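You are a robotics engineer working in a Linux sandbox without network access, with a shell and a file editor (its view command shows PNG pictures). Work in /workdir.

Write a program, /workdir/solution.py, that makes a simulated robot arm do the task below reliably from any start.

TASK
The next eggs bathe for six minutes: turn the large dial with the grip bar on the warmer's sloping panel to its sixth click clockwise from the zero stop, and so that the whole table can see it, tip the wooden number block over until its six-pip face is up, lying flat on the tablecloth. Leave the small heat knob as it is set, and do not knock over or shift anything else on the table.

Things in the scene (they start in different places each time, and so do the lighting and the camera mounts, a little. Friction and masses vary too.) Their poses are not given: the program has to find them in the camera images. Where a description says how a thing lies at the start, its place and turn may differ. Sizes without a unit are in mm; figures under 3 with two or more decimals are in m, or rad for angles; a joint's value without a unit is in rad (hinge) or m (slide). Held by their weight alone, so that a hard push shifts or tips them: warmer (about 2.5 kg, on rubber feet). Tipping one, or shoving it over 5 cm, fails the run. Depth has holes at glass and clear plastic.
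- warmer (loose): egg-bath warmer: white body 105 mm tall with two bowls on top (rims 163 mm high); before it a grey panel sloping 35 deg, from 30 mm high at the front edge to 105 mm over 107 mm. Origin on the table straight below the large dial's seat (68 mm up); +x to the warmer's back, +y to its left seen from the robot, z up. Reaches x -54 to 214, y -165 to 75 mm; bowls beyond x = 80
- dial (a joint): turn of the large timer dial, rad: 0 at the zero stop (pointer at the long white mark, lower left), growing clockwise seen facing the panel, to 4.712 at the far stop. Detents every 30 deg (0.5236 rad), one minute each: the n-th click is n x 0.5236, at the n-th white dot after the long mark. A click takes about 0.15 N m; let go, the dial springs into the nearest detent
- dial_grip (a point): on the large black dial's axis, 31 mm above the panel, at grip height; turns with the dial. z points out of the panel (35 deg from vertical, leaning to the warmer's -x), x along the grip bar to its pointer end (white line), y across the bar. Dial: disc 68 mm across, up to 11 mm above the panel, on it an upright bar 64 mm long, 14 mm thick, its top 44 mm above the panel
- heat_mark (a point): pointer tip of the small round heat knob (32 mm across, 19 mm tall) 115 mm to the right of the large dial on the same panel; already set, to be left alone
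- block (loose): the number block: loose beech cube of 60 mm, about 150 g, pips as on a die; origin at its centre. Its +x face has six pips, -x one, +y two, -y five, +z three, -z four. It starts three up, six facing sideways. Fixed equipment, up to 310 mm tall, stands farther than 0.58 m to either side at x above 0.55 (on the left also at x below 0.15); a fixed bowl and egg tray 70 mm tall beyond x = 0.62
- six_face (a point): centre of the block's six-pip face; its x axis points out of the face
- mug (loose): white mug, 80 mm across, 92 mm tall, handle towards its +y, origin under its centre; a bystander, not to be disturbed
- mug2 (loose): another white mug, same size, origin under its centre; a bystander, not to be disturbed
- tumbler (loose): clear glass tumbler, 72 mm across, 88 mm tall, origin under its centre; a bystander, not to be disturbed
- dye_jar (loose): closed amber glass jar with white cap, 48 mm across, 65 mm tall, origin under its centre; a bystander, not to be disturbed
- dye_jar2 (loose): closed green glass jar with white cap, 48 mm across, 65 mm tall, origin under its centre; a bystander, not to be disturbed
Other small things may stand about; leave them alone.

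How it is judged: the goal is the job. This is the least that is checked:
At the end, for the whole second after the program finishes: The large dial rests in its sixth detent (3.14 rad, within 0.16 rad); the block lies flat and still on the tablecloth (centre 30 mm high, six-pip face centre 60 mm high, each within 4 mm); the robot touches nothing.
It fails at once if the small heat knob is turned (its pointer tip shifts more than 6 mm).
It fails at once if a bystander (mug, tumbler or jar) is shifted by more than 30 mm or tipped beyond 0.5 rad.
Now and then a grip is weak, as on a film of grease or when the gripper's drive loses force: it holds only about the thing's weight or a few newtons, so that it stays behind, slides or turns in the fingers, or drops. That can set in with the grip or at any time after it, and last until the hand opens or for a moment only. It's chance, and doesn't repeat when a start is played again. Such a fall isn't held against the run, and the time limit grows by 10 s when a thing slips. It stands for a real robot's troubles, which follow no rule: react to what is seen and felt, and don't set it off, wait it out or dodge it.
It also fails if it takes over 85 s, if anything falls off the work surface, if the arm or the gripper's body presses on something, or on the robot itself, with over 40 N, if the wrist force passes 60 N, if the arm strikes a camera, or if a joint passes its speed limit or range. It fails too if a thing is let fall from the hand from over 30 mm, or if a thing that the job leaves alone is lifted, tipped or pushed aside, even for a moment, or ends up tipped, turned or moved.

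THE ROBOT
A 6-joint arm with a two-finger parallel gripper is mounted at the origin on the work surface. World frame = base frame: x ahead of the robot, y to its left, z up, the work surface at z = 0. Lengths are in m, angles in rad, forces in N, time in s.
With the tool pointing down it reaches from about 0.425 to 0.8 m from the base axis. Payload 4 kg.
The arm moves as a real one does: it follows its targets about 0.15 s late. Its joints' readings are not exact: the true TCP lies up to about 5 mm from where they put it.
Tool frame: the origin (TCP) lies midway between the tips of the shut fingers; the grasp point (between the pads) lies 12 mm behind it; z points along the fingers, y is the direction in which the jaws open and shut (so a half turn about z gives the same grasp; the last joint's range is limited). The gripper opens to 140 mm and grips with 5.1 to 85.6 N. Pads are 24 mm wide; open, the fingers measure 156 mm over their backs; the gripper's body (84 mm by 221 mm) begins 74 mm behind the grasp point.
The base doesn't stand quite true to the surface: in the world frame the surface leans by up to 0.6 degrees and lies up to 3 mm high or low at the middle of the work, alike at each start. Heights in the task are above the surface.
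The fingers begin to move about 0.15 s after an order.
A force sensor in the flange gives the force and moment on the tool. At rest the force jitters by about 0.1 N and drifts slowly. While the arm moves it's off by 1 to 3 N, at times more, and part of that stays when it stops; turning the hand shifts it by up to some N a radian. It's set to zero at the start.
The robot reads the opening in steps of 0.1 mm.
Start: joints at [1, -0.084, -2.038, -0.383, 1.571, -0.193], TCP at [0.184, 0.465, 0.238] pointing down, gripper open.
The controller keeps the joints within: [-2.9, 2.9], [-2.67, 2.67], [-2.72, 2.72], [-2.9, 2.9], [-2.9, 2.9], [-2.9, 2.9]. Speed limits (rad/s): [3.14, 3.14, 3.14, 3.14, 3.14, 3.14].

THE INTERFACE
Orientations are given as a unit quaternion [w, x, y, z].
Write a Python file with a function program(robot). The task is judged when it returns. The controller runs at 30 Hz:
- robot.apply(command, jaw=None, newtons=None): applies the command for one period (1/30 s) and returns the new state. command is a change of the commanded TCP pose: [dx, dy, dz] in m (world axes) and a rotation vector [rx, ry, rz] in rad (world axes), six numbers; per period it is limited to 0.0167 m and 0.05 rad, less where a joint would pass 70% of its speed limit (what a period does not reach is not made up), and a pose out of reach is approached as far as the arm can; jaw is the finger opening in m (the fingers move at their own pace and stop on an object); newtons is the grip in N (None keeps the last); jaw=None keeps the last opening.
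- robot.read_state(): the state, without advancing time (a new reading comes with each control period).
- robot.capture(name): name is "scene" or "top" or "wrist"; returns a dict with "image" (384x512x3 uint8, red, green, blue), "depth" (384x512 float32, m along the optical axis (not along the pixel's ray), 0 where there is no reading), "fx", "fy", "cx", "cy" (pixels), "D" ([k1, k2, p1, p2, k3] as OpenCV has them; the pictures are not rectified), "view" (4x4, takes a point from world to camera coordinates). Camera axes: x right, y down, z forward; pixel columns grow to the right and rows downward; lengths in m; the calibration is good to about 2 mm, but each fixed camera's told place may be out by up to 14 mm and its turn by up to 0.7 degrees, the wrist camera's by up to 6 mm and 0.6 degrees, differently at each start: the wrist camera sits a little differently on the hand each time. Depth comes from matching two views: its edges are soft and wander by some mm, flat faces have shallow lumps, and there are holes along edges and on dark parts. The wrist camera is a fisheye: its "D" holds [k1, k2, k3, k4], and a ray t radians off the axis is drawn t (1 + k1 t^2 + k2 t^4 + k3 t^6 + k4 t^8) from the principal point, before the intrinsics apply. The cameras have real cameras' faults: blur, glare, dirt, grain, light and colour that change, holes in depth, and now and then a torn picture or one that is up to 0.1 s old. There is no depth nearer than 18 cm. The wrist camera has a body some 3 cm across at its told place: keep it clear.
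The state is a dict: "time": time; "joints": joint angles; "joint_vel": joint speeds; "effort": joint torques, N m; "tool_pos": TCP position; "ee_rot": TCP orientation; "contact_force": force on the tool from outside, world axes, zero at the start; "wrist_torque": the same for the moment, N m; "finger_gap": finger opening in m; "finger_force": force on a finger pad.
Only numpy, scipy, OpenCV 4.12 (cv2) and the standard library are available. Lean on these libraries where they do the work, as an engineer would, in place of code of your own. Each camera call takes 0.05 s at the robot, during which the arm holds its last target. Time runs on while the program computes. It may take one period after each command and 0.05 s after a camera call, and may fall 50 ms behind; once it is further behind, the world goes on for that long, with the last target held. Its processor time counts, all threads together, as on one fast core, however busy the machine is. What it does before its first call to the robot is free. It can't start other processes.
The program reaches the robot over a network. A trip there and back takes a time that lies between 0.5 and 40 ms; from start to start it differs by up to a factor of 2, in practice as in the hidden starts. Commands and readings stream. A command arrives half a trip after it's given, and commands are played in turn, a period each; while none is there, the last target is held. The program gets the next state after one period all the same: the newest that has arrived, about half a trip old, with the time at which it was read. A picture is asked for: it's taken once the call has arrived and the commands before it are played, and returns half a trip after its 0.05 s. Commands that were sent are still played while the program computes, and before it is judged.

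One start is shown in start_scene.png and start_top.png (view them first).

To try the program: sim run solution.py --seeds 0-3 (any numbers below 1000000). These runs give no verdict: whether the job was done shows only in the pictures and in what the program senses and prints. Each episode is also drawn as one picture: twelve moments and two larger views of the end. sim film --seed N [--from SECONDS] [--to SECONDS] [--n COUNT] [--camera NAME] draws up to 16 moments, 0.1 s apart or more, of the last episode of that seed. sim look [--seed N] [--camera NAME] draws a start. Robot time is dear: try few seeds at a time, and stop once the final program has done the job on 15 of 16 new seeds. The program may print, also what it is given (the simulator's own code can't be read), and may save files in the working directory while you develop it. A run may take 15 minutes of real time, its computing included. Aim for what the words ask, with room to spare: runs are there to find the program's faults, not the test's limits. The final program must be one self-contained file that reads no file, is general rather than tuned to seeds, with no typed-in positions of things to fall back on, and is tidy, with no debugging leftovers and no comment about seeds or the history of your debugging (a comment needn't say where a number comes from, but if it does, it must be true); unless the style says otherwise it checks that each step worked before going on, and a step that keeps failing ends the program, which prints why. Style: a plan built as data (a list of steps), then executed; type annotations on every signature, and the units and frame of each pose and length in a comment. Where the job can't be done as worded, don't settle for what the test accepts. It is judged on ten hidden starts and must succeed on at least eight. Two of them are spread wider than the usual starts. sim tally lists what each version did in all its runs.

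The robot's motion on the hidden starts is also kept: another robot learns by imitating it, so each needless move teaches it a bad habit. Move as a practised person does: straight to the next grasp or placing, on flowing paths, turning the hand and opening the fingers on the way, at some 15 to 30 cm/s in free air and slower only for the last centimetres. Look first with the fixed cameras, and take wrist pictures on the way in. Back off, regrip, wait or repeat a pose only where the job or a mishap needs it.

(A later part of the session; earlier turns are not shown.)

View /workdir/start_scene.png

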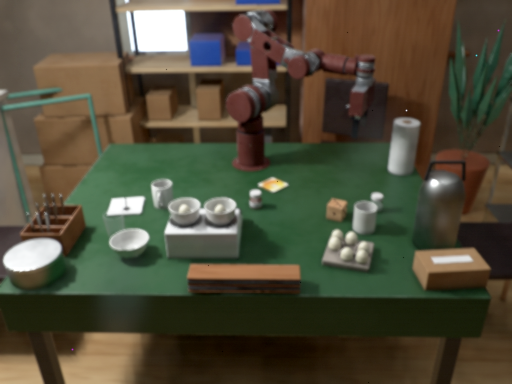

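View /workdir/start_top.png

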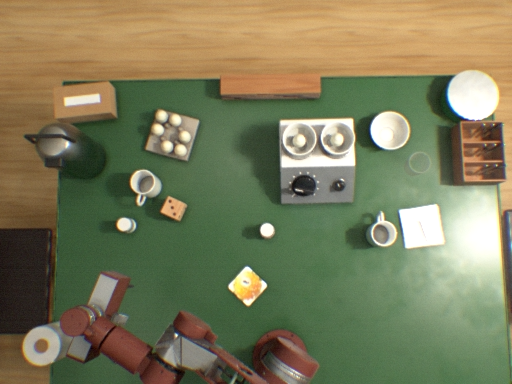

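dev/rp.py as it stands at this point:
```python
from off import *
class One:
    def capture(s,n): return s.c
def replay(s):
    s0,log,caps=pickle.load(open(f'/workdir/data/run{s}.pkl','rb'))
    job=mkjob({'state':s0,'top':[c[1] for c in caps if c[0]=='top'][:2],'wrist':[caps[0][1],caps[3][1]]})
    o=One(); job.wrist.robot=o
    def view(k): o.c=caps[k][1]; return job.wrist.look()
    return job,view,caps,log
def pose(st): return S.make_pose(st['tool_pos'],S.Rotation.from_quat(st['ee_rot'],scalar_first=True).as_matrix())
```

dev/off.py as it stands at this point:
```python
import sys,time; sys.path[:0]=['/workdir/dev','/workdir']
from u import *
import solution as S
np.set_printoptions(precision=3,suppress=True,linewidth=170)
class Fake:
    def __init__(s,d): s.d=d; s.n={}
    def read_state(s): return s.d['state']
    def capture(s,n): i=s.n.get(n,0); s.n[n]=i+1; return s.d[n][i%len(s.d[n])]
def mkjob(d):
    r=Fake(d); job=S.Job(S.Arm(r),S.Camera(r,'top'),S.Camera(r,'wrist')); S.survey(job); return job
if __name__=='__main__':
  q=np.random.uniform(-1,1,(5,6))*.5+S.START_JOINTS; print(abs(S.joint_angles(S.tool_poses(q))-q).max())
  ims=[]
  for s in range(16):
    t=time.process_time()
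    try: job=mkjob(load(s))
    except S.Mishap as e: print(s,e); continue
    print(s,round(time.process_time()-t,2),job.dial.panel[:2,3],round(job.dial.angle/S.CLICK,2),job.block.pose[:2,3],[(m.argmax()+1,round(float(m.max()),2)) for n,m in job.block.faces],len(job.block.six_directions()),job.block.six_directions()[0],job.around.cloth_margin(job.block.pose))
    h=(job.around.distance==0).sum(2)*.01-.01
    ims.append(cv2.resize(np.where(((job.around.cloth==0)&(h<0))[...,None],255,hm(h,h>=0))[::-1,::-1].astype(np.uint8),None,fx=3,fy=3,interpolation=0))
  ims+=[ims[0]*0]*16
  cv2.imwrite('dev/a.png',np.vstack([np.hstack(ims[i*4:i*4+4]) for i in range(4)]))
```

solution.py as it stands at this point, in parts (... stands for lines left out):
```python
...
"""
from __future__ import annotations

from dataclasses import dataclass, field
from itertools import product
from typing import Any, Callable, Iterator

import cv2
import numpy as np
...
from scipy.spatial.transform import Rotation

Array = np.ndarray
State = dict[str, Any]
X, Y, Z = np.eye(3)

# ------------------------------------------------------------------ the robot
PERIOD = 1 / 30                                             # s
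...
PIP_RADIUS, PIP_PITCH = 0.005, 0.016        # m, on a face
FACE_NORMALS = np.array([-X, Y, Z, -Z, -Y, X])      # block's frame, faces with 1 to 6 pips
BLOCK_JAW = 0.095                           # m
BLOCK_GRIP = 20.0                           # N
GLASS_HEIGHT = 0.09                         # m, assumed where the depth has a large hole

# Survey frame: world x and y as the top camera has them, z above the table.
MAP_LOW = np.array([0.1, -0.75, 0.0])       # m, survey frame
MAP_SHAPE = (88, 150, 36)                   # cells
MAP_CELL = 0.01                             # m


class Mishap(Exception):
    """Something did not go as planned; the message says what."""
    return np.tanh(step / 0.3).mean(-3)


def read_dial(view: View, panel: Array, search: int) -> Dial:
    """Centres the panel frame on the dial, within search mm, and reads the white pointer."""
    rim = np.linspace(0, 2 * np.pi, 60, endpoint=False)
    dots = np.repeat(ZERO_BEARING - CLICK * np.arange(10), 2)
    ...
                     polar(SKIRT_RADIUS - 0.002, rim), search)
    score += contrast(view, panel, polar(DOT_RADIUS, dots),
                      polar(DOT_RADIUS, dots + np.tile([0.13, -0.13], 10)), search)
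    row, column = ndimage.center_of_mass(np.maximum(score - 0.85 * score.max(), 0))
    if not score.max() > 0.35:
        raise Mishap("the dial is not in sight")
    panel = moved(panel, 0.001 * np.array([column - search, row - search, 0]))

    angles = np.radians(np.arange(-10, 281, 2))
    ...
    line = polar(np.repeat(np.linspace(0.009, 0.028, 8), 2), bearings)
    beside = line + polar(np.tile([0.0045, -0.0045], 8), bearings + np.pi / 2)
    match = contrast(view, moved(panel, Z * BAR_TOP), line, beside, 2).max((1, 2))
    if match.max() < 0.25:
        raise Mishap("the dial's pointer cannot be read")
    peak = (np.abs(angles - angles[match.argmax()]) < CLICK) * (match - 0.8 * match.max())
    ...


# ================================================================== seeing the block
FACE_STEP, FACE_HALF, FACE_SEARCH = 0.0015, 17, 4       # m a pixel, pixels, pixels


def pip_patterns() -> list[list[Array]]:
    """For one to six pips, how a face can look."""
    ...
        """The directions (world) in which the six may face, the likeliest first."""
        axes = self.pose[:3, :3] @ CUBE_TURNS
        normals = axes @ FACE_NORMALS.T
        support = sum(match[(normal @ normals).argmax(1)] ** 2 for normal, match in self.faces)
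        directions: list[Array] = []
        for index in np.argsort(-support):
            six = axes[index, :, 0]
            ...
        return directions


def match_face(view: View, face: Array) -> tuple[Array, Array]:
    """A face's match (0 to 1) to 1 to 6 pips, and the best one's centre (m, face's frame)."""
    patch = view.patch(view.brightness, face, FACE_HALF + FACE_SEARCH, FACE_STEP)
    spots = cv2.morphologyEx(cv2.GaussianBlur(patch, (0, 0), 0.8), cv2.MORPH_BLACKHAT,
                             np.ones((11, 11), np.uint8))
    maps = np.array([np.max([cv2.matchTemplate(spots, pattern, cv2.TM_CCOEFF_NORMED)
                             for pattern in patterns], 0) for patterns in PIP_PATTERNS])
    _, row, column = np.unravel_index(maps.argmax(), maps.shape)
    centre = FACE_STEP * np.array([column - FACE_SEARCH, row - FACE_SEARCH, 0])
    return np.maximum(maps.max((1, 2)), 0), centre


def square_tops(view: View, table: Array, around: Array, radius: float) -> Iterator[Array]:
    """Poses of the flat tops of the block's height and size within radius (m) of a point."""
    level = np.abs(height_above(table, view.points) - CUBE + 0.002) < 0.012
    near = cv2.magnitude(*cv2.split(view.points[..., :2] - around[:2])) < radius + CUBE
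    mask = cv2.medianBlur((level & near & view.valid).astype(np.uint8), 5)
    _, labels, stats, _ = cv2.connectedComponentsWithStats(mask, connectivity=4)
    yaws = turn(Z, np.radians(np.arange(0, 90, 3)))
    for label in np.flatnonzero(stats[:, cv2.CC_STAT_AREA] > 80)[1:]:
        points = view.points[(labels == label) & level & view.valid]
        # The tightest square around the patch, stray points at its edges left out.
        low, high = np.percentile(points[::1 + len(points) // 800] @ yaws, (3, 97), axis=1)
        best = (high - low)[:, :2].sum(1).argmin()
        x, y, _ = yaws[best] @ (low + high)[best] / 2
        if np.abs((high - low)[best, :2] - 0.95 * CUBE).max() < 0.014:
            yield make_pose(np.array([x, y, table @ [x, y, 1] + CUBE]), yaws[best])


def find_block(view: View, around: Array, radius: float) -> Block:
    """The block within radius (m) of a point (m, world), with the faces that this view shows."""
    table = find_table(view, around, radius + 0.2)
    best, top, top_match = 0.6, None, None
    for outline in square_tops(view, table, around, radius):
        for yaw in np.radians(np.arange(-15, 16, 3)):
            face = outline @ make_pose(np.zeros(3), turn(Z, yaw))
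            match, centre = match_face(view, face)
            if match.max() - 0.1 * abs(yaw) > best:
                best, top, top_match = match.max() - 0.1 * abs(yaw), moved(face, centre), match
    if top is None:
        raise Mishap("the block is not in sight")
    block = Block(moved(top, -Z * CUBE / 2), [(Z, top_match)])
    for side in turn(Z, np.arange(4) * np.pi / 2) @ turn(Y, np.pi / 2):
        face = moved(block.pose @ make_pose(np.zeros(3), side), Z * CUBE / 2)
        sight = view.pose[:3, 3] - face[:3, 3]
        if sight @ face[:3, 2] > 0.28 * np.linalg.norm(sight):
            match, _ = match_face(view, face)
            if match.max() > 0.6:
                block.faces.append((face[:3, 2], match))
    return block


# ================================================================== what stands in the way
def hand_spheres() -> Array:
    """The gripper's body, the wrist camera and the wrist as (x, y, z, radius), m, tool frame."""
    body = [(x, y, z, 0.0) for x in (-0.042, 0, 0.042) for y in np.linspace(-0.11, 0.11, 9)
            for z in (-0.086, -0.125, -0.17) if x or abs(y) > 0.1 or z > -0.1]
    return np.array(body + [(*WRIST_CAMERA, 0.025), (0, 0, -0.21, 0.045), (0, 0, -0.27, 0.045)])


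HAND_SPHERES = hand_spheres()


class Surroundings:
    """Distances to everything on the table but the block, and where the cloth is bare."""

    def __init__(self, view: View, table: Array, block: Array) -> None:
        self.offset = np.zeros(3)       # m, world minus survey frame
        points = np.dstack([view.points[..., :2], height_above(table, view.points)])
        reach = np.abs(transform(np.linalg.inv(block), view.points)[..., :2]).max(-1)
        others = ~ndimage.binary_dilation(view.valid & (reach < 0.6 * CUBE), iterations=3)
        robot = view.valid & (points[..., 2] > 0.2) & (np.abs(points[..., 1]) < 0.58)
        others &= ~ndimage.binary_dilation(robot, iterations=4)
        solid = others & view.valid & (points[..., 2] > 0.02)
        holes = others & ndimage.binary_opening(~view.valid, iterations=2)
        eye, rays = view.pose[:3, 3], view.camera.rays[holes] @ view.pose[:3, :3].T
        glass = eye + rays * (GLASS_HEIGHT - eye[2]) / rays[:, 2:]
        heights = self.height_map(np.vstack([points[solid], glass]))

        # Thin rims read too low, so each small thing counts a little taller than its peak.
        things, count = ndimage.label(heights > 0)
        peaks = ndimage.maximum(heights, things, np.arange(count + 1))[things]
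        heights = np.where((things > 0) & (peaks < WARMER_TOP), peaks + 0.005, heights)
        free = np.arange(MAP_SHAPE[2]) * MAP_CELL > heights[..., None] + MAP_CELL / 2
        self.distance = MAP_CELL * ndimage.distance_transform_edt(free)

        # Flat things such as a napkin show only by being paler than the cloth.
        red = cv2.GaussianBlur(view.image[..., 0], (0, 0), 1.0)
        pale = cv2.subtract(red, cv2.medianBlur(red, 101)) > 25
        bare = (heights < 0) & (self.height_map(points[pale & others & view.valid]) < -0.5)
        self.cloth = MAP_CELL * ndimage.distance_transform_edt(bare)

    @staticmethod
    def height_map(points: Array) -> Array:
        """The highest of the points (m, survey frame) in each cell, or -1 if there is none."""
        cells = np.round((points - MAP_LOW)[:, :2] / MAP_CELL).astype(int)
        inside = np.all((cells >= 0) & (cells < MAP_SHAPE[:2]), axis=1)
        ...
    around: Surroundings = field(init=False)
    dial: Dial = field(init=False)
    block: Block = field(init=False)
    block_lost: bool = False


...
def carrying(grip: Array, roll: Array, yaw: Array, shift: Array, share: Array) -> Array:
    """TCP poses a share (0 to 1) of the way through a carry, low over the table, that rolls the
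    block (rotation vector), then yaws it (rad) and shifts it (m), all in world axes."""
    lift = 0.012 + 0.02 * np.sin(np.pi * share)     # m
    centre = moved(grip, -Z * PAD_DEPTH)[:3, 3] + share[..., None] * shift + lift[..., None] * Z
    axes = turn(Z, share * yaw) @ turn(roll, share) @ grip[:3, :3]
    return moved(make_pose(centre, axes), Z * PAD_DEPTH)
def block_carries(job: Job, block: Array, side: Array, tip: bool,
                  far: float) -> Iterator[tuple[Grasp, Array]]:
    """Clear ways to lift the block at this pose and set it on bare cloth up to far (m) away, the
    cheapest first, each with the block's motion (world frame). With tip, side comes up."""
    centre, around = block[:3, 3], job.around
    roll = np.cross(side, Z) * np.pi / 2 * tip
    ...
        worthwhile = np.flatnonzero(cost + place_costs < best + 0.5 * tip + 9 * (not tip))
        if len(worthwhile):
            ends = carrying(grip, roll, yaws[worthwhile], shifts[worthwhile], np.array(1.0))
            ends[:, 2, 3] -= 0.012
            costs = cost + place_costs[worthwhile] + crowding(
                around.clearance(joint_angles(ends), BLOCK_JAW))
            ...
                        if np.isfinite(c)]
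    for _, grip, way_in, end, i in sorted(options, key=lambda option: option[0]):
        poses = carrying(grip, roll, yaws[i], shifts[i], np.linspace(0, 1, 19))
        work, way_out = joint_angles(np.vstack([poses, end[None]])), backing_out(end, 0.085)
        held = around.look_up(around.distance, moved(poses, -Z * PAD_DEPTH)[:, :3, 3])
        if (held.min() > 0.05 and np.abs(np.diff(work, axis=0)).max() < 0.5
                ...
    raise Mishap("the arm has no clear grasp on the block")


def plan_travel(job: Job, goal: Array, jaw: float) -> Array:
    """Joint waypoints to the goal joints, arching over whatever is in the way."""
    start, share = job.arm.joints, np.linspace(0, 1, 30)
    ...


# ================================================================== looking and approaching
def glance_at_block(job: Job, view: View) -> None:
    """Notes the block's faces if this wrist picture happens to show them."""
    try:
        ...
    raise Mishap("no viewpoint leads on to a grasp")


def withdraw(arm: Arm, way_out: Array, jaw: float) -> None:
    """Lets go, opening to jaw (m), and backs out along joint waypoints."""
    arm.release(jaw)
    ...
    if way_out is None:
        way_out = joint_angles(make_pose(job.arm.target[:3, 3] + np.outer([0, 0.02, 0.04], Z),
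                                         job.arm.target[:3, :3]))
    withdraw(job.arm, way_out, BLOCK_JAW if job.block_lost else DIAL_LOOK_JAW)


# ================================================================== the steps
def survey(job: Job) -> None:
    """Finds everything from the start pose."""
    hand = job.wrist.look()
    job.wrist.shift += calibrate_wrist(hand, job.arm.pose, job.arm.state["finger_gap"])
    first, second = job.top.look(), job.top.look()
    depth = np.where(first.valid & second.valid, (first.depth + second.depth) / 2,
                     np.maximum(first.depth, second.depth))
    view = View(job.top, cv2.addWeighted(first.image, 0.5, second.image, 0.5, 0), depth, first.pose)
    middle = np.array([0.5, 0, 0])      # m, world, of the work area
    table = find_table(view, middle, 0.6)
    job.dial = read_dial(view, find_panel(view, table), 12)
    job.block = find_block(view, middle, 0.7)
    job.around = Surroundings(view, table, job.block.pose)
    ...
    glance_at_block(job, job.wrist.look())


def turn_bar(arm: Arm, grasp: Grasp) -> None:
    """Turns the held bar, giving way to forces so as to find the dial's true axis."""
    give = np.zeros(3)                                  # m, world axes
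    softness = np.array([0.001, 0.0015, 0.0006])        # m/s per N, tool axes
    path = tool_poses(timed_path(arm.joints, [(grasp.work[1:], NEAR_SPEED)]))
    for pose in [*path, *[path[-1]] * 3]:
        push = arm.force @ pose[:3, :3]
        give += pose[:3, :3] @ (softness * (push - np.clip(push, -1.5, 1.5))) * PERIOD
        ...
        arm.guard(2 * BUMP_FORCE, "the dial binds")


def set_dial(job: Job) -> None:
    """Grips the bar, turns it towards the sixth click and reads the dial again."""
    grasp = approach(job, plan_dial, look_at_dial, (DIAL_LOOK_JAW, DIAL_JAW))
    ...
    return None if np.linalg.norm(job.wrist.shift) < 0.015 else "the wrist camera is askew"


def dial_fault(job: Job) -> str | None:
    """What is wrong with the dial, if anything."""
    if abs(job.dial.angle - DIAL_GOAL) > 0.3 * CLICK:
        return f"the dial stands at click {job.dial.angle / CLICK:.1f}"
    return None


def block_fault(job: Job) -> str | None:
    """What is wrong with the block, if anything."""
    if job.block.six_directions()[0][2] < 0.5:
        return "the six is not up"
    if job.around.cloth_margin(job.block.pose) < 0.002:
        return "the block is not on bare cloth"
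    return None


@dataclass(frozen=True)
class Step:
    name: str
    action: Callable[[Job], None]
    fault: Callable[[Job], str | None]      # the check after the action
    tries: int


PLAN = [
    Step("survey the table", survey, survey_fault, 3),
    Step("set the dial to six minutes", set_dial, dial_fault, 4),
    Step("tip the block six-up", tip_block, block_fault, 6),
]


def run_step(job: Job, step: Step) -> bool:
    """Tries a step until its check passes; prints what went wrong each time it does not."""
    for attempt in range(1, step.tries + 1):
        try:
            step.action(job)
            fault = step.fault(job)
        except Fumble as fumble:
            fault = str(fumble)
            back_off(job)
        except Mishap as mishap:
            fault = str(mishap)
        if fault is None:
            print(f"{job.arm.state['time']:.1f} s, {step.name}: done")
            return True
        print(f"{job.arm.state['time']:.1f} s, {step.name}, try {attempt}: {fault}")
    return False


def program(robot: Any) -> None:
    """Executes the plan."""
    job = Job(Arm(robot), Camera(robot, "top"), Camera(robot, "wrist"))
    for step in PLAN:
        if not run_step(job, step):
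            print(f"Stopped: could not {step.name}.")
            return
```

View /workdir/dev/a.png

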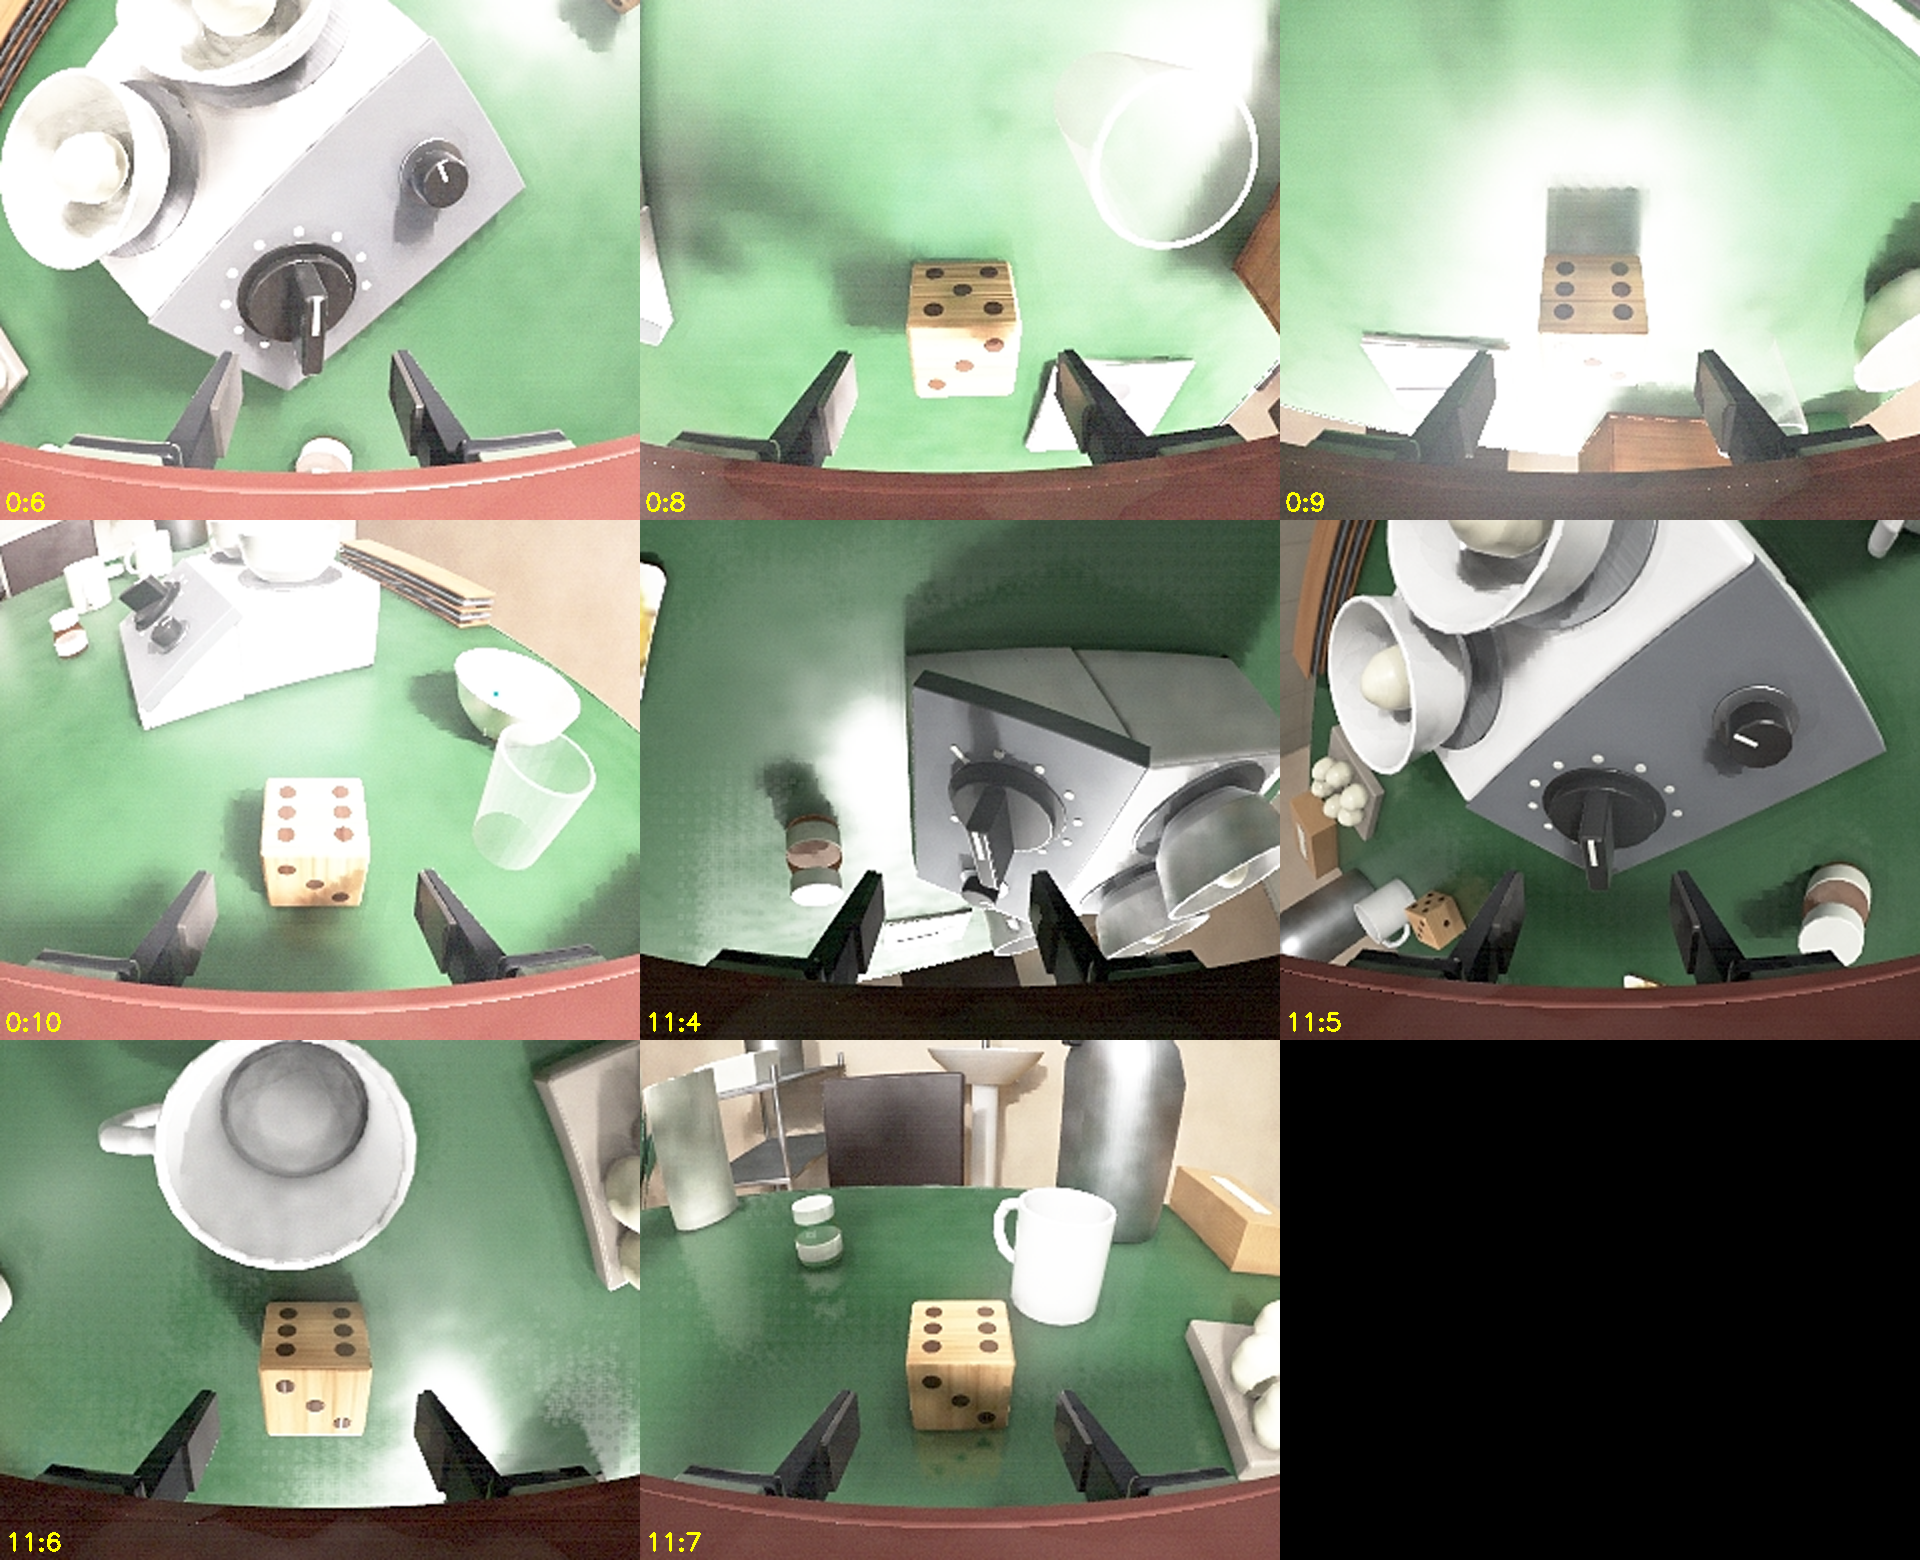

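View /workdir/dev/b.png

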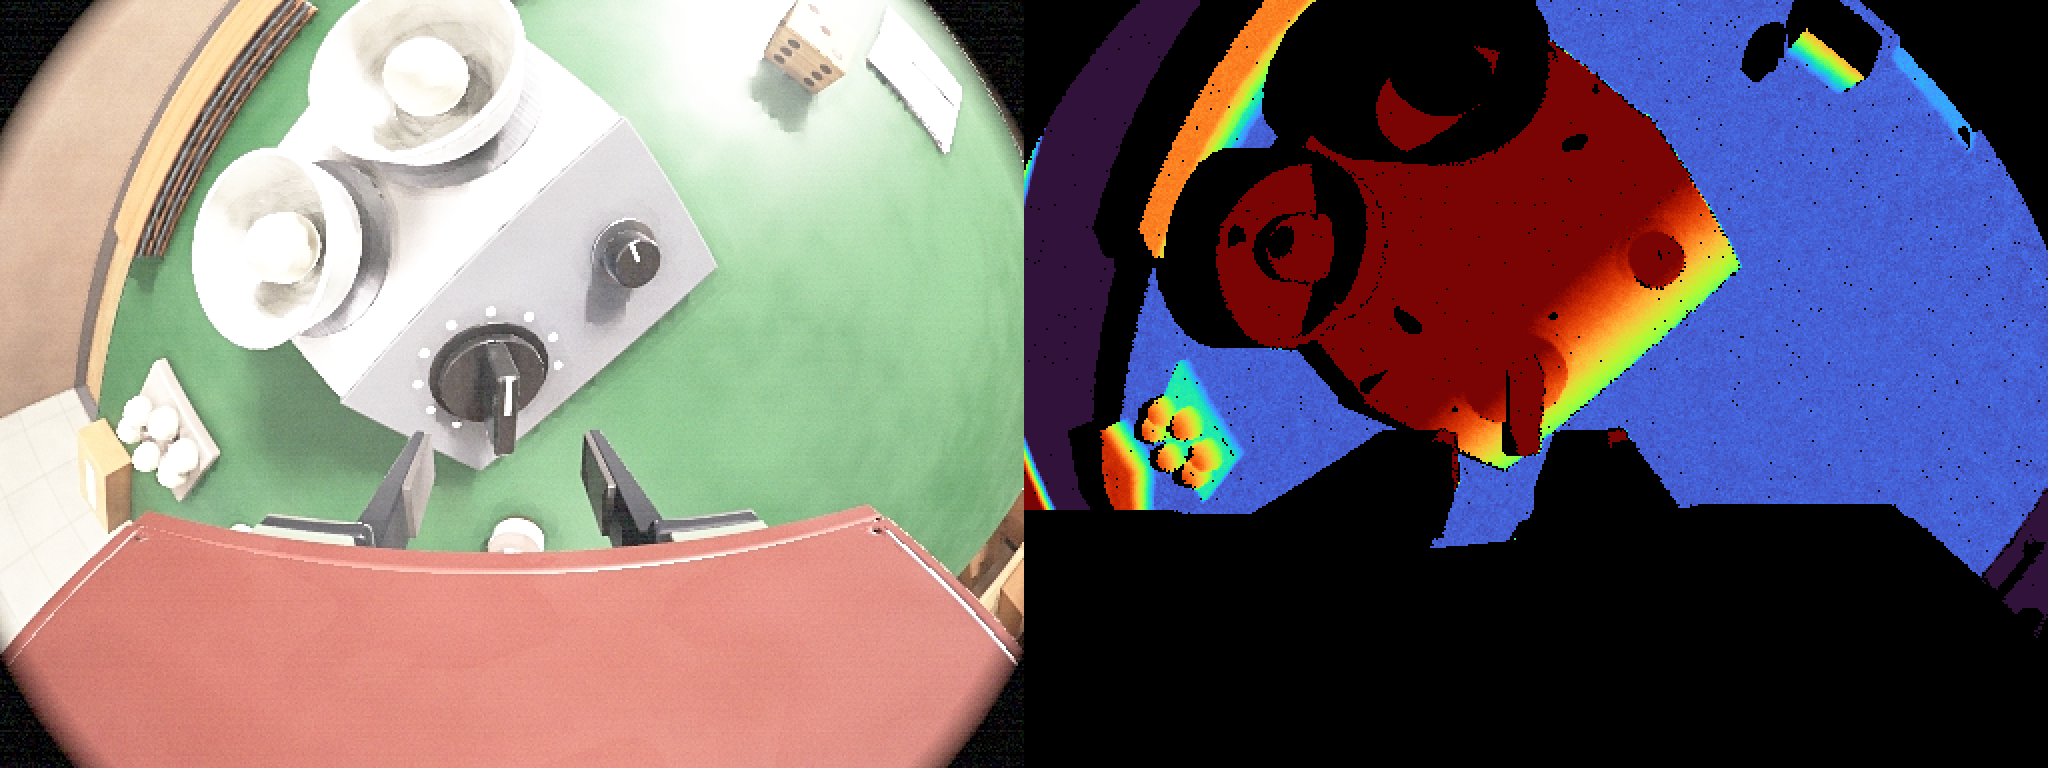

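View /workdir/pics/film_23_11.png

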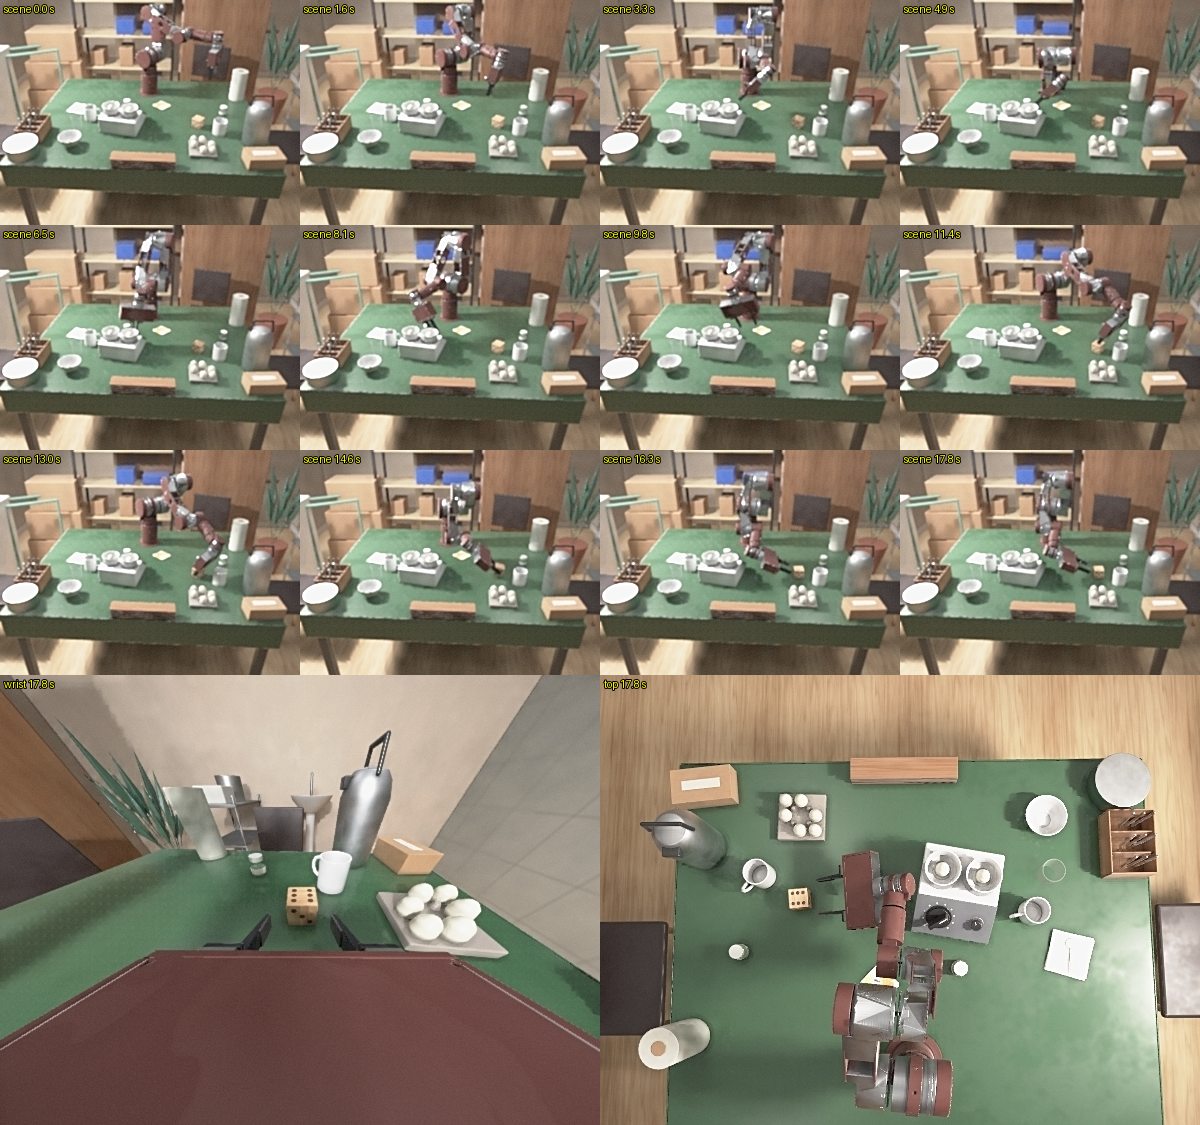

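```bash
cd /workdir; cat > dev/ed.py <<'E'
s=open('/workdir/solution.py').read()
def rep(a,b):
    global s
    assert s.count(a)==1,(s.count(a),a); s=s.replace(a,b)
def between(a,b,new):
    global s
    i=s.index(a); j=s.index(b,i) if b else len(s); s=s[:i]+new+s[j:]
def save(): open('/workdir/solution.py','w').write(s)
E
cat > dev/e1.py <<'E'
from ed import *
between("def match_face","# ================================================================== what stands",'''def match_face(view: View, face: Array) -> tuple[Array, Array]:
    """A face's match (0 to 1) to 1 to 6 pips, and the best one's centre (m, face's frame).
    A face that is cut off by the picture's edge or lost in glare matches nothing."""
    patch = view.patch(view.brightness, face, FACE_HALF + FACE_SEARCH, FACE_STEP)
    spots = cv2.morphologyEx(cv2.GaussianBlur(patch, (0, 0), 0.8), cv2.MORPH_BLACKHAT,
                             np.ones((11, 11), np.uint8))
    inner = (slice(2 * FACE_SEARCH, -2 * FACE_SEARCH),) * 2
    if patch[inner].min() == 0 or spots[inner].max() < 0.13:
        return np.zeros(6), np.zeros(3)
    maps = np.array([np.max([cv2.matchTemplate(spots, pattern, cv2.TM_CCOEFF_NORMED)
                             for pattern in patterns], 0) for patterns in PIP_PATTERNS])
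    _, row, column = np.unravel_index(maps.argmax(), maps.shape)
    centre = FACE_STEP * np.array([column - FACE_SEARCH, row - FACE_SEARCH, 0])
    return np.maximum(maps.max((1, 2)), 0), centre


def read_faces(view: View, pose: Array) -> Block:
    """The block at this pose with the faces that the view shows legibly."""
    block = Block(pose, [])
    for axes in [np.eye(3), *(turn(Z, np.arange(4) * np.pi / 2) @ turn(Y, np.pi / 2))]:
        face = moved(pose @ make_pose(np.zeros(3), axes), Z * CUBE / 2)
        sight = view.pose[:3, 3] - face[:3, 3]
        if sight @ face[:3, 2] > 0.25 * np.linalg.norm(sight):
            match, _ = match_face(view, face)
            if match.max() > LEGIBLE:
                block.faces.append((face[:3, 2], match))
    return block


def square_tops(view: View, table: Array, around: Array,
                radius: float) -> Iterator[tuple[Array, float]]:
    """Flat tops of about the block's height and size within radius (m) of a point (m, world):
    the pose of each and the error of its size (m)."""
    level = view.valid & (np.abs(height_above(table, view.points) - CUBE + 0.002) < 0.012)
    near = cv2.magnitude(*cv2.split(view.points[..., :2] - around[:2])) < radius + CUBE
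    mask = cv2.medianBlur((level & near).astype(np.uint8), 5)
    _, labels, stats, _ = cv2.connectedComponentsWithStats(mask, connectivity=4)
    yaws = turn(Z, np.radians(np.arange(0, 90, 3)))
    for label in np.flatnonzero(stats[:, cv2.CC_STAT_AREA] > 80)[1:]:
        points = view.points[(labels == label) & level]
        # The tightest square around the patch, stray points at its edges left out.
        low, high = np.percentile(points[::1 + len(points) // 800] @ yaws, (3, 97), axis=1)
        best = (high - low)[:, :2].sum(1).argmin()
        x, y, _ = yaws[best] @ (low + high)[best] / 2
        error = np.abs((high - low)[best, :2] - 0.95 * CUBE).max()
        if error < 0.014:
            yield make_pose(np.array([x, y, table @ [x, y, 1] + CUBE]), yaws[best]), error


def find_block(view: View, around: Array, radius: float) -> Block:
    """The block within radius (m) of a point (m, world), told by its top face: by the pips or,
    where they are not legible, by a close fit in size."""
    table = find_table(view, around, radius + 0.2)
    options = []
    for outline, error in square_tops(view, table, around, radius):
        options.append((LEGIBLE * (1.05 - 10 * error), outline))
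        for yaw in np.radians(np.arange(-12, 13, 3)):
            face = outline @ make_pose(np.zeros(3), turn(Z, yaw))
            match, centre = match_face(view, face)
            options.append((match.max() - 0.1 * abs(yaw), moved(face, centre)))
    score, top = max(options, key=lambda option: option[0], default=(0, None))
    if score < LEGIBLE:
        raise Mishap("the block is not in sight")
    return read_faces(view, moved(top, -Z * CUBE / 2))


def track_block(view: View, expected: Array) -> Block:
    """The block near its expected pose, from its sides if the top face does not show."""
    try:
        return find_block(view, expected[:3, 3], 0.04)
    except Mishap:
        table = find_table(view, expected[:3, 3], 0.25)
    points = view.points[view.valid]
    points = points[np.linalg.norm(points - expected[:3, 3], axis=1) < CUBE + 0.01]
    points = points[height_above(table, points) > 0.012]
    if len(points) < 100:
        raise Mishap("the block is not in sight")

    def pose_at(change: Array) -> Array:
        x, y = expected[:2, 3] + change[:2]
        return make_pose(np.array([x, y, table @ [x, y, 1] + CUBE / 2]),
                         turn(Z, change[2]) @ expected[:3, :3])

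    def residuals(change: Array) -> Array:
        local = transform(np.linalg.inv(pose_at(change)), points[::1 + len(points) // 400])
        return np.r_[np.abs(local).max(1) - CUBE / 2, change * [0.3, 0.3, 0.05]]

    fit = least_squares(residuals, np.zeros(3), loss="cauchy", f_scale=0.003, max_nfev=20)
    block = read_faces(view, pose_at(fit.x))
    if not block.faces:
        raise Mishap("the block is not in sight")
    return block


''')
rep("FACE_SEARCH = 0.0015, 17, 4       # m a pixel, pixels, pixels\n","FACE_SEARCH = 0.0015, 17, 4       # m a pixel, pixels, pixels\nLEGIBLE = 0.7                                           # least match of a face's pips\n")
rep("""        support = sum(match[(normal @ normals).argmax(1)] ** 2 for normal, match in self.faces)
""","""        support = np.zeros(len(axes))
        for normal, match in self.faces:
            support += match[(normal @ normals).argmax(1)] ** 2
""")
rep("def read_dial(view: View, panel: Array, search: int) -> Dial:\n    \"\"\"Centres the panel frame on the dial, within search mm, and reads the white pointer.\"\"\"",
"def read_dial(view: View, panel: Array, search: int, least: float) -> Dial:\n    \"\"\"Centres the panel frame on the dial, within search mm, and reads the white pointer.\n    Both must show with at least the given contrast (0 to 1).\"\"\"")
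rep("""    row, column = ndimage.center_of_mass(np.maximum(score - 0.85 * score.max(), 0))
    if not score.max() > 0.35:
        raise Mishap("the dial is not in sight")
""","""    if score.max() < 1.5 * least:
        raise Mishap("the dial is not in sight")
    row, column = ndimage.center_of_mass(np.maximum(score - 0.85 * score.max(), 0))
""")
rep("if match.max() < 0.25:","if match.max() < least:")
rep("read_dial(view, find_panel(view, table), 12)","read_dial(view, find_panel(view, table), 12, 0.03)")
rep("    lift = 0.012 + 0.02 * np.sin(np.pi * share)     # m\n","    lift = LIFT * (1 + 1.25 * np.sin(np.pi * share))\n")
rep("ends[:, 2, 3] -= 0.012","ends[:, 2, 3] -= LIFT")
rep("BLOCK_GRIP = 20.0                           # N\n","BLOCK_GRIP = 20.0                           # N\nLIFT = 0.012                                # m, straight up before the block is turned\n")
between("        work, way_out = joint_angles(np.vstack([poses, end[None]]))","def plan_travel",'''        work = joint_angles(np.vstack([poses, end[None]]))
        way_out = backing_out(end, 0.09, 0.4 * np.cross(Z, end[:3, 2]))
        held = moved(poses, -Z * PAD_DEPTH)[:, :3, 3]
        cloth = around.look_up(around.cloth, held)
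        if (around.look_up(around.distance, held).min() > 0.8 * CUBE
                and cloth.min() >= 0.9 * min(cloth[0], 0.7 * CUBE)
                and np.abs(np.diff(work, axis=0)).max() < 0.5
                and around.clearance(np.vstack([work, way_out]), BLOCK_JAW).min() >= MIN_CLEARANCE):
            yield Grasp(way_in, work, way_out), landings[i]


def plan_block(job: Job) -> Grasp:
    """The grasp that tips the six up, or else one that prepares for that. While the six's side
    is in doubt, the side towards the hand is tried first; its viewpoint settles the matter."""
    block = job.block.pose
    to_hand = (job.arm.target - block)[:3, 3] * [1, 1, 0]
    six = max(job.block.six_directions(), key=lambda direction: direction @ to_hand)
    sides = [sign * block[:3, axis] for axis in (0, 1) for sign in (1, -1)]
    if six[2] < 0.5:
        for side in sides if six[2] < -0.5 else [six]:
            for grasp, _ in block_carries(job, block, side, True, 0.12):
                return grasp
    for side in sides[::2]:
        for grasp, landing in islice(block_carries(job, block, side, False, 0.15), 300):
            new_six = landing[:3, :3] @ block[:3, :3].T @ six
            if abs(six[2]) > 0.5 or any(block_carries(job, landing, new_six, True, 0.0)):
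                return grasp
    raise Mishap("the arm has no clear grasp on the block")


''')
rep("cheapest first, each with the block's motion (world frame). With tip, side comes up.","cheapest first, each with the pose it lands in (roll aside). With tip, side comes up.")
rep("import product","import islice, product")
between("def glance_at_block","def withdraw",'''def glance_at_block(job: Job) -> None:
    """While the six is in doubt, notes any of the block's faces that the wrist camera shows."""
    if len(job.block.six_directions()) > 1:
        with suppress(Mishap):
            job.block.faces += track_block(job.wrist.look(), job.block.pose).faces


def observe(job: Job, read: Callable[[View], Seen]) -> Seen:
    """Reads a wrist picture; if two in a row are spoilt, a third from a changed angle."""
    arm = job.arm
    arm.settle()
    for _ in range(2):
        with suppress(Mishap):
            return read(job.wrist.look())
    jaw, ahead = arm.state["finger_gap"], moved(arm.target, 0.07 * Z)
    for axis in (X, -X, Y, -Y):
        way = backing_out(ahead, 0.11, 0.3 * ahead[:3, :3] @ axis)
        way = np.linspace(arm.joints, way[-1], 6)
        if job.around.clearance(way, jaw, job.block.pose)[1:].min() >= MIN_CLEARANCE:
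            arm.move([(way, TRAVEL_SPEED)], jaw)
            arm.settle()
            break
    return read(job.wrist.look())


def look_at_dial(job: Job) -> None:
    """Measures the dial from close by; the first time, this also corrects the survey."""
    before = job.dial
    job.dial = observe(job, lambda view: read_dial(view, refine_panel(view, before.panel), 35, 0.25))
    if not job.around.offset.any():
        job.around.offset = (job.dial.panel - before.panel)[:3, 3] * [1, 1, 0]
        job.block.pose[:3, 3] += job.around.offset
    glance_at_block(job)


def look_at_block(job: Job) -> None:
    """Measures the block, untouched since it was last seen, from close by."""
    before = job.block
    job.block = observe(job, lambda view: track_block(view, before.pose))
    job.block.faces += [(normal, 0.7 * match) for normal, match in before.faces]
    job.around.offset += (job.block.pose - before.pose)[:3, 3] * [1, 1, 0]


def block_from_above(job: Job, around: Array, radius: float) -> Block:
    """The block within radius (m) of a point (m, world), by the top camera."""
    block = find_block(job.top.look(), around - job.around.offset, radius)
    block.pose[:3, 3] = block.pose[:3, 3] * [1, 1, 0] + job.around.offset + Z * CUBE / 2
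    return block


def search_for_block(job: Job) -> None:
    """Finds the block anew after handling it: from the wrist, else from above, and if the arm
    hides it, from above with the arm out of the way."""
    job.arm.settle()
    ahead = moved(job.arm.target, 0.08 * Z)[:3, 3]
    for look in (lambda: find_block(job.wrist.look(), ahead, 0.15),
                 lambda: block_from_above(job, ahead, 0.3),
                 lambda: observe(job, lambda view: find_block(view, ahead, 0.3))):
        with suppress(Mishap):
            job.block = look()
            break
    else:
        job.arm.move([(plan_travel(job, START_JOINTS, BLOCK_JAW), TRAVEL_SPEED)], BLOCK_JAW)
        job.block = block_from_above(job, WORK_AREA, 0.7)
    if len(job.block.six_directions()) > 1:
        with suppress(Mishap):
            job.block.faces += block_from_above(job, job.block.pose[:3, 3], 0.04).faces
    job.block_handled = False


def approach(job: Job, plan: Callable[[Job], Grasp], look: Callable[[Job], None],
             fault: Callable[[Job], str | None], jaws: tuple[float, float]) -> Grasp | None:
    """Travels to a grasp's viewpoint, corrects the grasp by what is seen there and goes in,
    unless the close look shows no fault left. The jaws are the openings (m) for looking and for
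    going in."""
    arm, grasp = job.arm, plan(job)
    for _ in range(3):
        arm.move([(plan_travel(job, grasp.way_in[0], jaws[0]), TRAVEL_SPEED)], jaws[0])
        look(job)
        if fault(job) is None:
            return None
        grasp = plan(job)
        error = difference(arm.target, tool_poses(grasp.way_in)[0])
        if np.linalg.norm(error[:3]) < 0.06 and np.linalg.norm(error[3:]) < 0.5:
            lead_in = np.linspace(arm.joints, grasp.way_in[3], 5)[1:]
            arm.move([(lead_in, TRAVEL_SPEED / 2), (grasp.way_in[4:], NEAR_SPEED)], jaws[1])
            return grasp
    raise Mishap("no viewpoint leads on to a grasp")


''')
rep("block_lost: bool = False","block_handled: bool = False     # touched since it was last seen")
rep("BLOCK_JAW if job.block_lost else DIAL_LOOK_JAW","BLOCK_JAW if job.block_handled else max(job.arm.state['finger_gap'], DIAL_LOOK_JAW)")
rep("from dataclasses","from contextlib import suppress\nfrom dataclasses")
rep("Callable, Iterator\n","Callable, Iterator, TypeVar\n")
rep("State = dict[str, Any]\n","State = dict[str, Any]\nSeen = TypeVar(\"Seen\")\n")
rep("MAP_CELL = 0.01                             # m\n","MAP_CELL = 0.01                             # m\nWORK_AREA = np.array([0.5, 0, 0])           # m, world, middle of the area that is searched\n")
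between("    middle = np.array([0.5, 0, 0])","def turn_bar",'''    table = find_table(view, WORK_AREA, 0.6)
    job.dial = read_dial(view, find_panel(view, table), 12, 0.03)
    job.block = find_block(view, WORK_AREA, 0.7)
    job.around = Surroundings(view, table, job.block.pose)
    job.dial.panel[2, 3], job.block.pose[2, 3] = SEAT_HEIGHT, CUBE / 2
    glance_at_block(job)


def check_survey(job: Job) -> str | None:
    """What is implausible in the survey, if anything."""
    if np.linalg.norm(job.wrist.shift) > 0.015:
        return "the fingers are not where the wrist camera should see them"
    return None


''')
rep("job.wrist.shift += calibrate_wrist(hand, job.arm.pose, job.arm.state[\"finger_gap\"])","job.wrist.shift = calibrate_wrist(job.wrist.look(), job.arm.pose, job.arm.state[\"finger_gap\"])")
rep("    hand = job.wrist.look()\n","    job.wrist.shift = np.zeros(3)\n")
rep("[0.001, 0.0015, 0.0006])        #","[0.0004, 0.0008, 0.0003])       #")
rep("""    path = tool_poses(timed_path(arm.joints, [(grasp.work[1:], NEAR_SPEED)]))
""","""    path = tool_poses(timed_path(arm.joints, [(grasp.work[1:], TOUCH_SPEED / 4)]))
""") if False else None
between("def set_dial",None,'''def dial_fault(job: Job) -> str | None:
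    """What is wrong with the dial as last seen, if anything."""
    if abs(job.dial.angle - DIAL_GOAL) > 0.25 * CLICK:
        return f"the dial stands at click {job.dial.angle / CLICK:.1f}"
    return None


def set_dial(job: Job) -> None:
    """Grips the bar, turns it towards the sixth click and lets go."""
    grasp = approach(job, plan_dial, look_at_dial, dial_fault, (DIAL_LOOK_JAW, DIAL_JAW))
    if grasp is not None:
        job.arm.grasp(BAR_THICKNESS, DIAL_GRIP)
        turn_bar(job.arm, grasp)
        withdraw(job.arm, grasp.way_out, DIAL_LOOK_JAW)


def check_dial(job: Job) -> str | None:
    """Reads the dial again."""
    look_at_dial(job)
    return dial_fault(job)


def carry_block(arm: Arm, grasp: Grasp) -> None:
    """Carries the held block and lowers it until the table bears it."""
    landing = tool_poses(grasp.work[-1:])[0]
    last = joint_angles(make_pose(landing[:3, 3] + np.outer([0.004, -0.007], Z), landing[:3, :3]))
    legs = [(grasp.work[:1], NEAR_SPEED), (grasp.work[1:-1], 0.7 * TRAVEL_SPEED),
            (last[:1], NEAR_SPEED / 2), (last[1:], TOUCH_SPEED)]
    in_air = arm.force[2]       # N, upward force before the set-down
    for pose in tool_poses(timed_path(arm.joints, legs)):
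        arm.command(pose)
        if not arm.holds(CUBE):
            raise Fumble("the block slipped out of the fingers")
        to_go = difference(pose, landing)
        if np.linalg.norm(to_go[3:]) > 0.1 or np.linalg.norm(to_go[:3]) > LIFT:
            in_air += 0.15 * (arm.force[2] - in_air)
        elif arm.force[2] - in_air > TOUCH_FORCE:
            arm.yield_to_contact()
            return
        arm.guard(BUMP_FORCE, "the block met something on the way")


def block_fault(job: Job) -> str | None:
    """What is wrong with the block as last seen, if anything."""
    if any(six[2] < 0.5 for six in job.block.six_directions()):
        return "the six is not up"
    if job.around.cloth_margin(job.block.pose) < 0.002:
        return "the block is not on bare cloth"
    return None


def tip_block(job: Job) -> None:
    """Grips the block, rolls it a quarter turn, sets it down and lets go."""
    if job.block_handled:
        return
    grasp = approach(job, plan_block, look_at_block, block_fault, (BLOCK_JAW, BLOCK_JAW))
    if grasp is not None:
        job.block_handled = True
        job.arm.grasp(CUBE, BLOCK_GRIP)
        carry_block(job.arm, grasp)
        withdraw(job.arm, grasp.way_out, BLOCK_JAW)


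def check_block(job: Job) -> str | None:
    """Looks how the block lies now."""
    search_for_block(job)
    return block_fault(job)


@dataclass(frozen=True)
class Step:
    name: str
    action: Callable[[Job], None]
    check: Callable[[Job], str | None]      # what is still wrong after the action, if anything
    tries: int


PLAN = [
    Step("survey the table", survey, check_survey, 3),
    Step("set the dial to six minutes", set_dial, check_dial, 4),
    Step("tip the block six-up", tip_block, check_block, 6),
]


def run_step(job: Job, step: Step) -> bool:
    """Tries a step until its check passes, and prints what went wrong each time it does not."""
    def report(news: object) -> None:
        print(f"{job.arm.state['time']:.1f} s, {step.name}: {news}")

    for _ in range(step.tries):
        try:
            try:
                step.action(job)
            except Fumble as fumble:
                report(fumble)
                back_off(job)
            fault = step.check(job)
        except Mishap as mishap:
            fault = str(mishap)
        report(fault or "done")
        if fault is None:
            return True
    return False


def program(robot: Any) -> None:
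    """Executes the plan."""
    job = Job(Arm(robot), Camera(robot, "top"), Camera(robot, "wrist"))
    for step in PLAN:
        if not run_step(job, step):
            print(f"Stopped: could not {step.name} in {step.tries} tries.")
            return
''')
save()
E
(cd dev; python3 e1.py); cat > dev/bs.py <<'E'
from rp import *
for s in range(16):
    d=load(s); r=Fake(d); v=S.Camera(r,'top').look(); tb=S.find_table(v,S.WORK_AREA,.6)
    print(s,[(round(e*1e3,1),S.match_face(v,t)[0].max().round(2).item()) for t,e in S.square_tops(v,tb,S.WORK_AREA,.7)])
fm=lambda b:(b.pose[:3,3],round(np.degrees(np.arctan2(b.pose[1,0],b.pose[0,0]))%90),[(int(m.argmax()+1),round(float(m.max()),2)) for n,m in b.faces])
for s,off in((0,(-.004,0)),(1,(.0135,-.021)),(11,(.02,0))):
    job,view,caps,log=replay(s); P=job.block.pose.copy(); P[:2,3]+=off
    for k in range(3,len(caps)):
        t=time.process_time()
        try: print(s,k,*fm(S.track_block(view(k),P)),round(time.process_time()-t,3))
        except S.Mishap as e: print(s,k,e)
E
python3 dev/bs.py; python3 dev/off.py | cut -c1-150
```

```text
0 [(np.float64(6.4), 0.9200000166893005)]
1 [(np.float64(8.7), 0.9599999785423279)]
2 [(np.float64(10.3), 0.0), (np.float64(3.5), 0.9100000262260437)]
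3 [(np.float64(3.7), 0.9399999976158142)]
4 [(np.float64(4.0), 0.9200000166893005)]
5 [(np.float64(6.7), 0.699999988079071)]
6 [(np.float64(8.1), 0.9700000286102295)]
7 [(np.float64(6.7), 0.9300000071525574)]
8 [(np.float64(9.7), 0.9300000071525574)]
9 [(np.float64(5.5), 0.9399999976158142)]
10 [(np.float64(4.6), 0.9700000286102295)]
11 [(np.float64(7.5), 0.949999988079071)]
12 [(np.float64(2.7), 0.949999988079071)]
13 [(np.float64(4.4), 0.9599999785423279)]
14 [(np.float64(2.5), 0.7699999809265137)]
15 [(np.float64(3.3), 0.8299999833106995)]
0 3 too little depth in the picture
0 4 too little depth in the picture
0 5 too little depth in the picture
0 6 [ 0.5   -0.409  0.032] 14 [(3, 0.83), (6, 0.96)] 0.022
0 7 [ 0.5   -0.409  0.032] 13 [(3, 0.78), (6, 0.97)] 0.021
0 8 [ 0.497 -0.411  0.033] 15 [(3, 0.89), (5, 0.96)] 0.038
0 9 [ 0.495 -0.406  0.034] 15 [(6, 0.93)] 0.012
0 10 [ 0.496 -0.408  0.032] 63 [(6, 0.98), (3, 0.94)] 0.037
1 3 too little depth in the picture
1 4 too little depth in the picture
1 5 too little depth in the picture
1 6 [ 0.453 -0.288  0.033] 75 [(3, 0.98), (6, 0.95)] 0.04
1 7 [ 0.453 -0.288  0.033] 78 [(3, 0.98), (6, 0.96)] 0.041
1 8 [ 0.45  -0.289  0.032] 75 [(3, 0.96), (6, 0.93)] 0.041
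1 9 [ 0.451 -0.289  0.033] 75 [(6, 0.95), (3, 0.94)] 0.039
11 3 [0.501 0.349 0.036] 54 [(3, 0.98), (2, 0.95)] 0.037
11 4 too little depth in the picture
11 5 the block is not in sight
11 6 [0.5   0.347 0.034] 54 [(3, 0.93), (6, 0.94)] 0.037
11 7 [0.503 0.347 0.034] 3 [(6, 0.95), (3, 0.94)] 0.037
4.440892098500626e-16
0 0.18 [ 0.49  -0.021] 1.03 [ 0.496 -0.407] [(np.int64(3), 0.96)] 4 [0.978 0.208 0.   ] 0.021502500750361968
1 0.16 [0.574 0.099] 3.06 [ 0.436 -0.267] [(np.int64(3), 0.97)] 4 [0.259 0.966 0.   ] 0.07052850374138052
2 0.16 [0.59  0.074] 2.02 [ 0.449 -0.328] [(np.int64(3), 0.96)] 4 [0.407 0.914 0.   ] 0.052552805587573685
3 0.15 [0.497 0.079] 2.06 [ 0.41 -0.45] [(np.int64(3), 0.94)] 4 [0.5   0.866 0.   ] 0.027474320456726507
4 0.16 [0.545 0.019] 2.03 [ 0.382 -0.266] [(np.int64(3), 0.95)] 4 [0.777 0.629 0.   ] 0.11691389105147859
5 0.2 [0.595 0.003] 2.55 [0.483 0.299] [(np.int64(3), 0.95), (np.int64(3), 0.97), (np.int64(2), 0.94)] 1 [0.588 0.809 0.   ] 0.15532615373242442
6 0.23 [0.521 0.103] 2.99 [0.41  0.211] [(np.int64(3), 0.98), (np.int64(6), 0.88)] 1 [0.309 0.951 0.   ] 0.05084045930383277
7 0.16 [ 0.532 -0.01 ] 2.94 [ 0.447 -0.44 ] [(np.int64(3), 0.96), (np.int64(6), 0.73)] 1 [-0.358  0.934  0.   ] 0.02398387728173339
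8 0.21 [0.61  0.026] 2.07 [0.413 0.317] [(np.int64(3), 0.95), (np.int64(3), 0.99), (np.int64(6), 0.9), (np.int64(2), 0.95)] 1 [0.156 0.988 0.   ] 0.11
9 0.2 [ 0.528 -0.072] 2.01 [0.501 0.292] [(np.int64(3), 0.96), (np.int64(3), 0.96), (np.int64(6), 0.96)] 1 [-0.669  0.743  0.   ] 0.07966164018337218
10 0.16 [0.556 0.003] 2.08 [ 0.3   -0.361] [(np.int64(3), 0.96)] 4 [0.839 0.545 0.   ] 0.08333887764303873
11 0.21 [ 0.421 -0.082] 1.0 [0.479 0.346] [(np.int64(3), 0.94), (np.int64(3), 0.97), (np.int64(2), 0.94)] 1 [0.588 0.809 0.   ] 0.04926451052013676
12 0.17 [0.449 0.186] 0.96 [ 0.522 -0.349] [(np.int64(3), 0.95)] 4 [0.777 0.629 0.   ] 0.01832134959639494
13 0.16 [ 0.609 -0.013] 0.98 [ 0.409 -0.347] [(np.int64(3), 0.96)] 4 [0.809 0.588 0.   ] 0.042345695112211174
14 0.19 [ 0.501 -0.002] 0.97 [0.522 0.428] [(np.int64(3), 0.96), (np.int64(3), 0.97), (np.int64(6), 0.91), (np.int64(2), 0.97)] 1 [-0.309  0.951  0.  
15 0.2 [0.538 0.135] 1.02 [0.418 0.279] [(np.int64(3), 0.96), (np.int64(3), 0.96), (np.int64(6), 0.89), (np.int64(2), 0.92)] 1 [0.052 0.999 0.   ] 0.0
```

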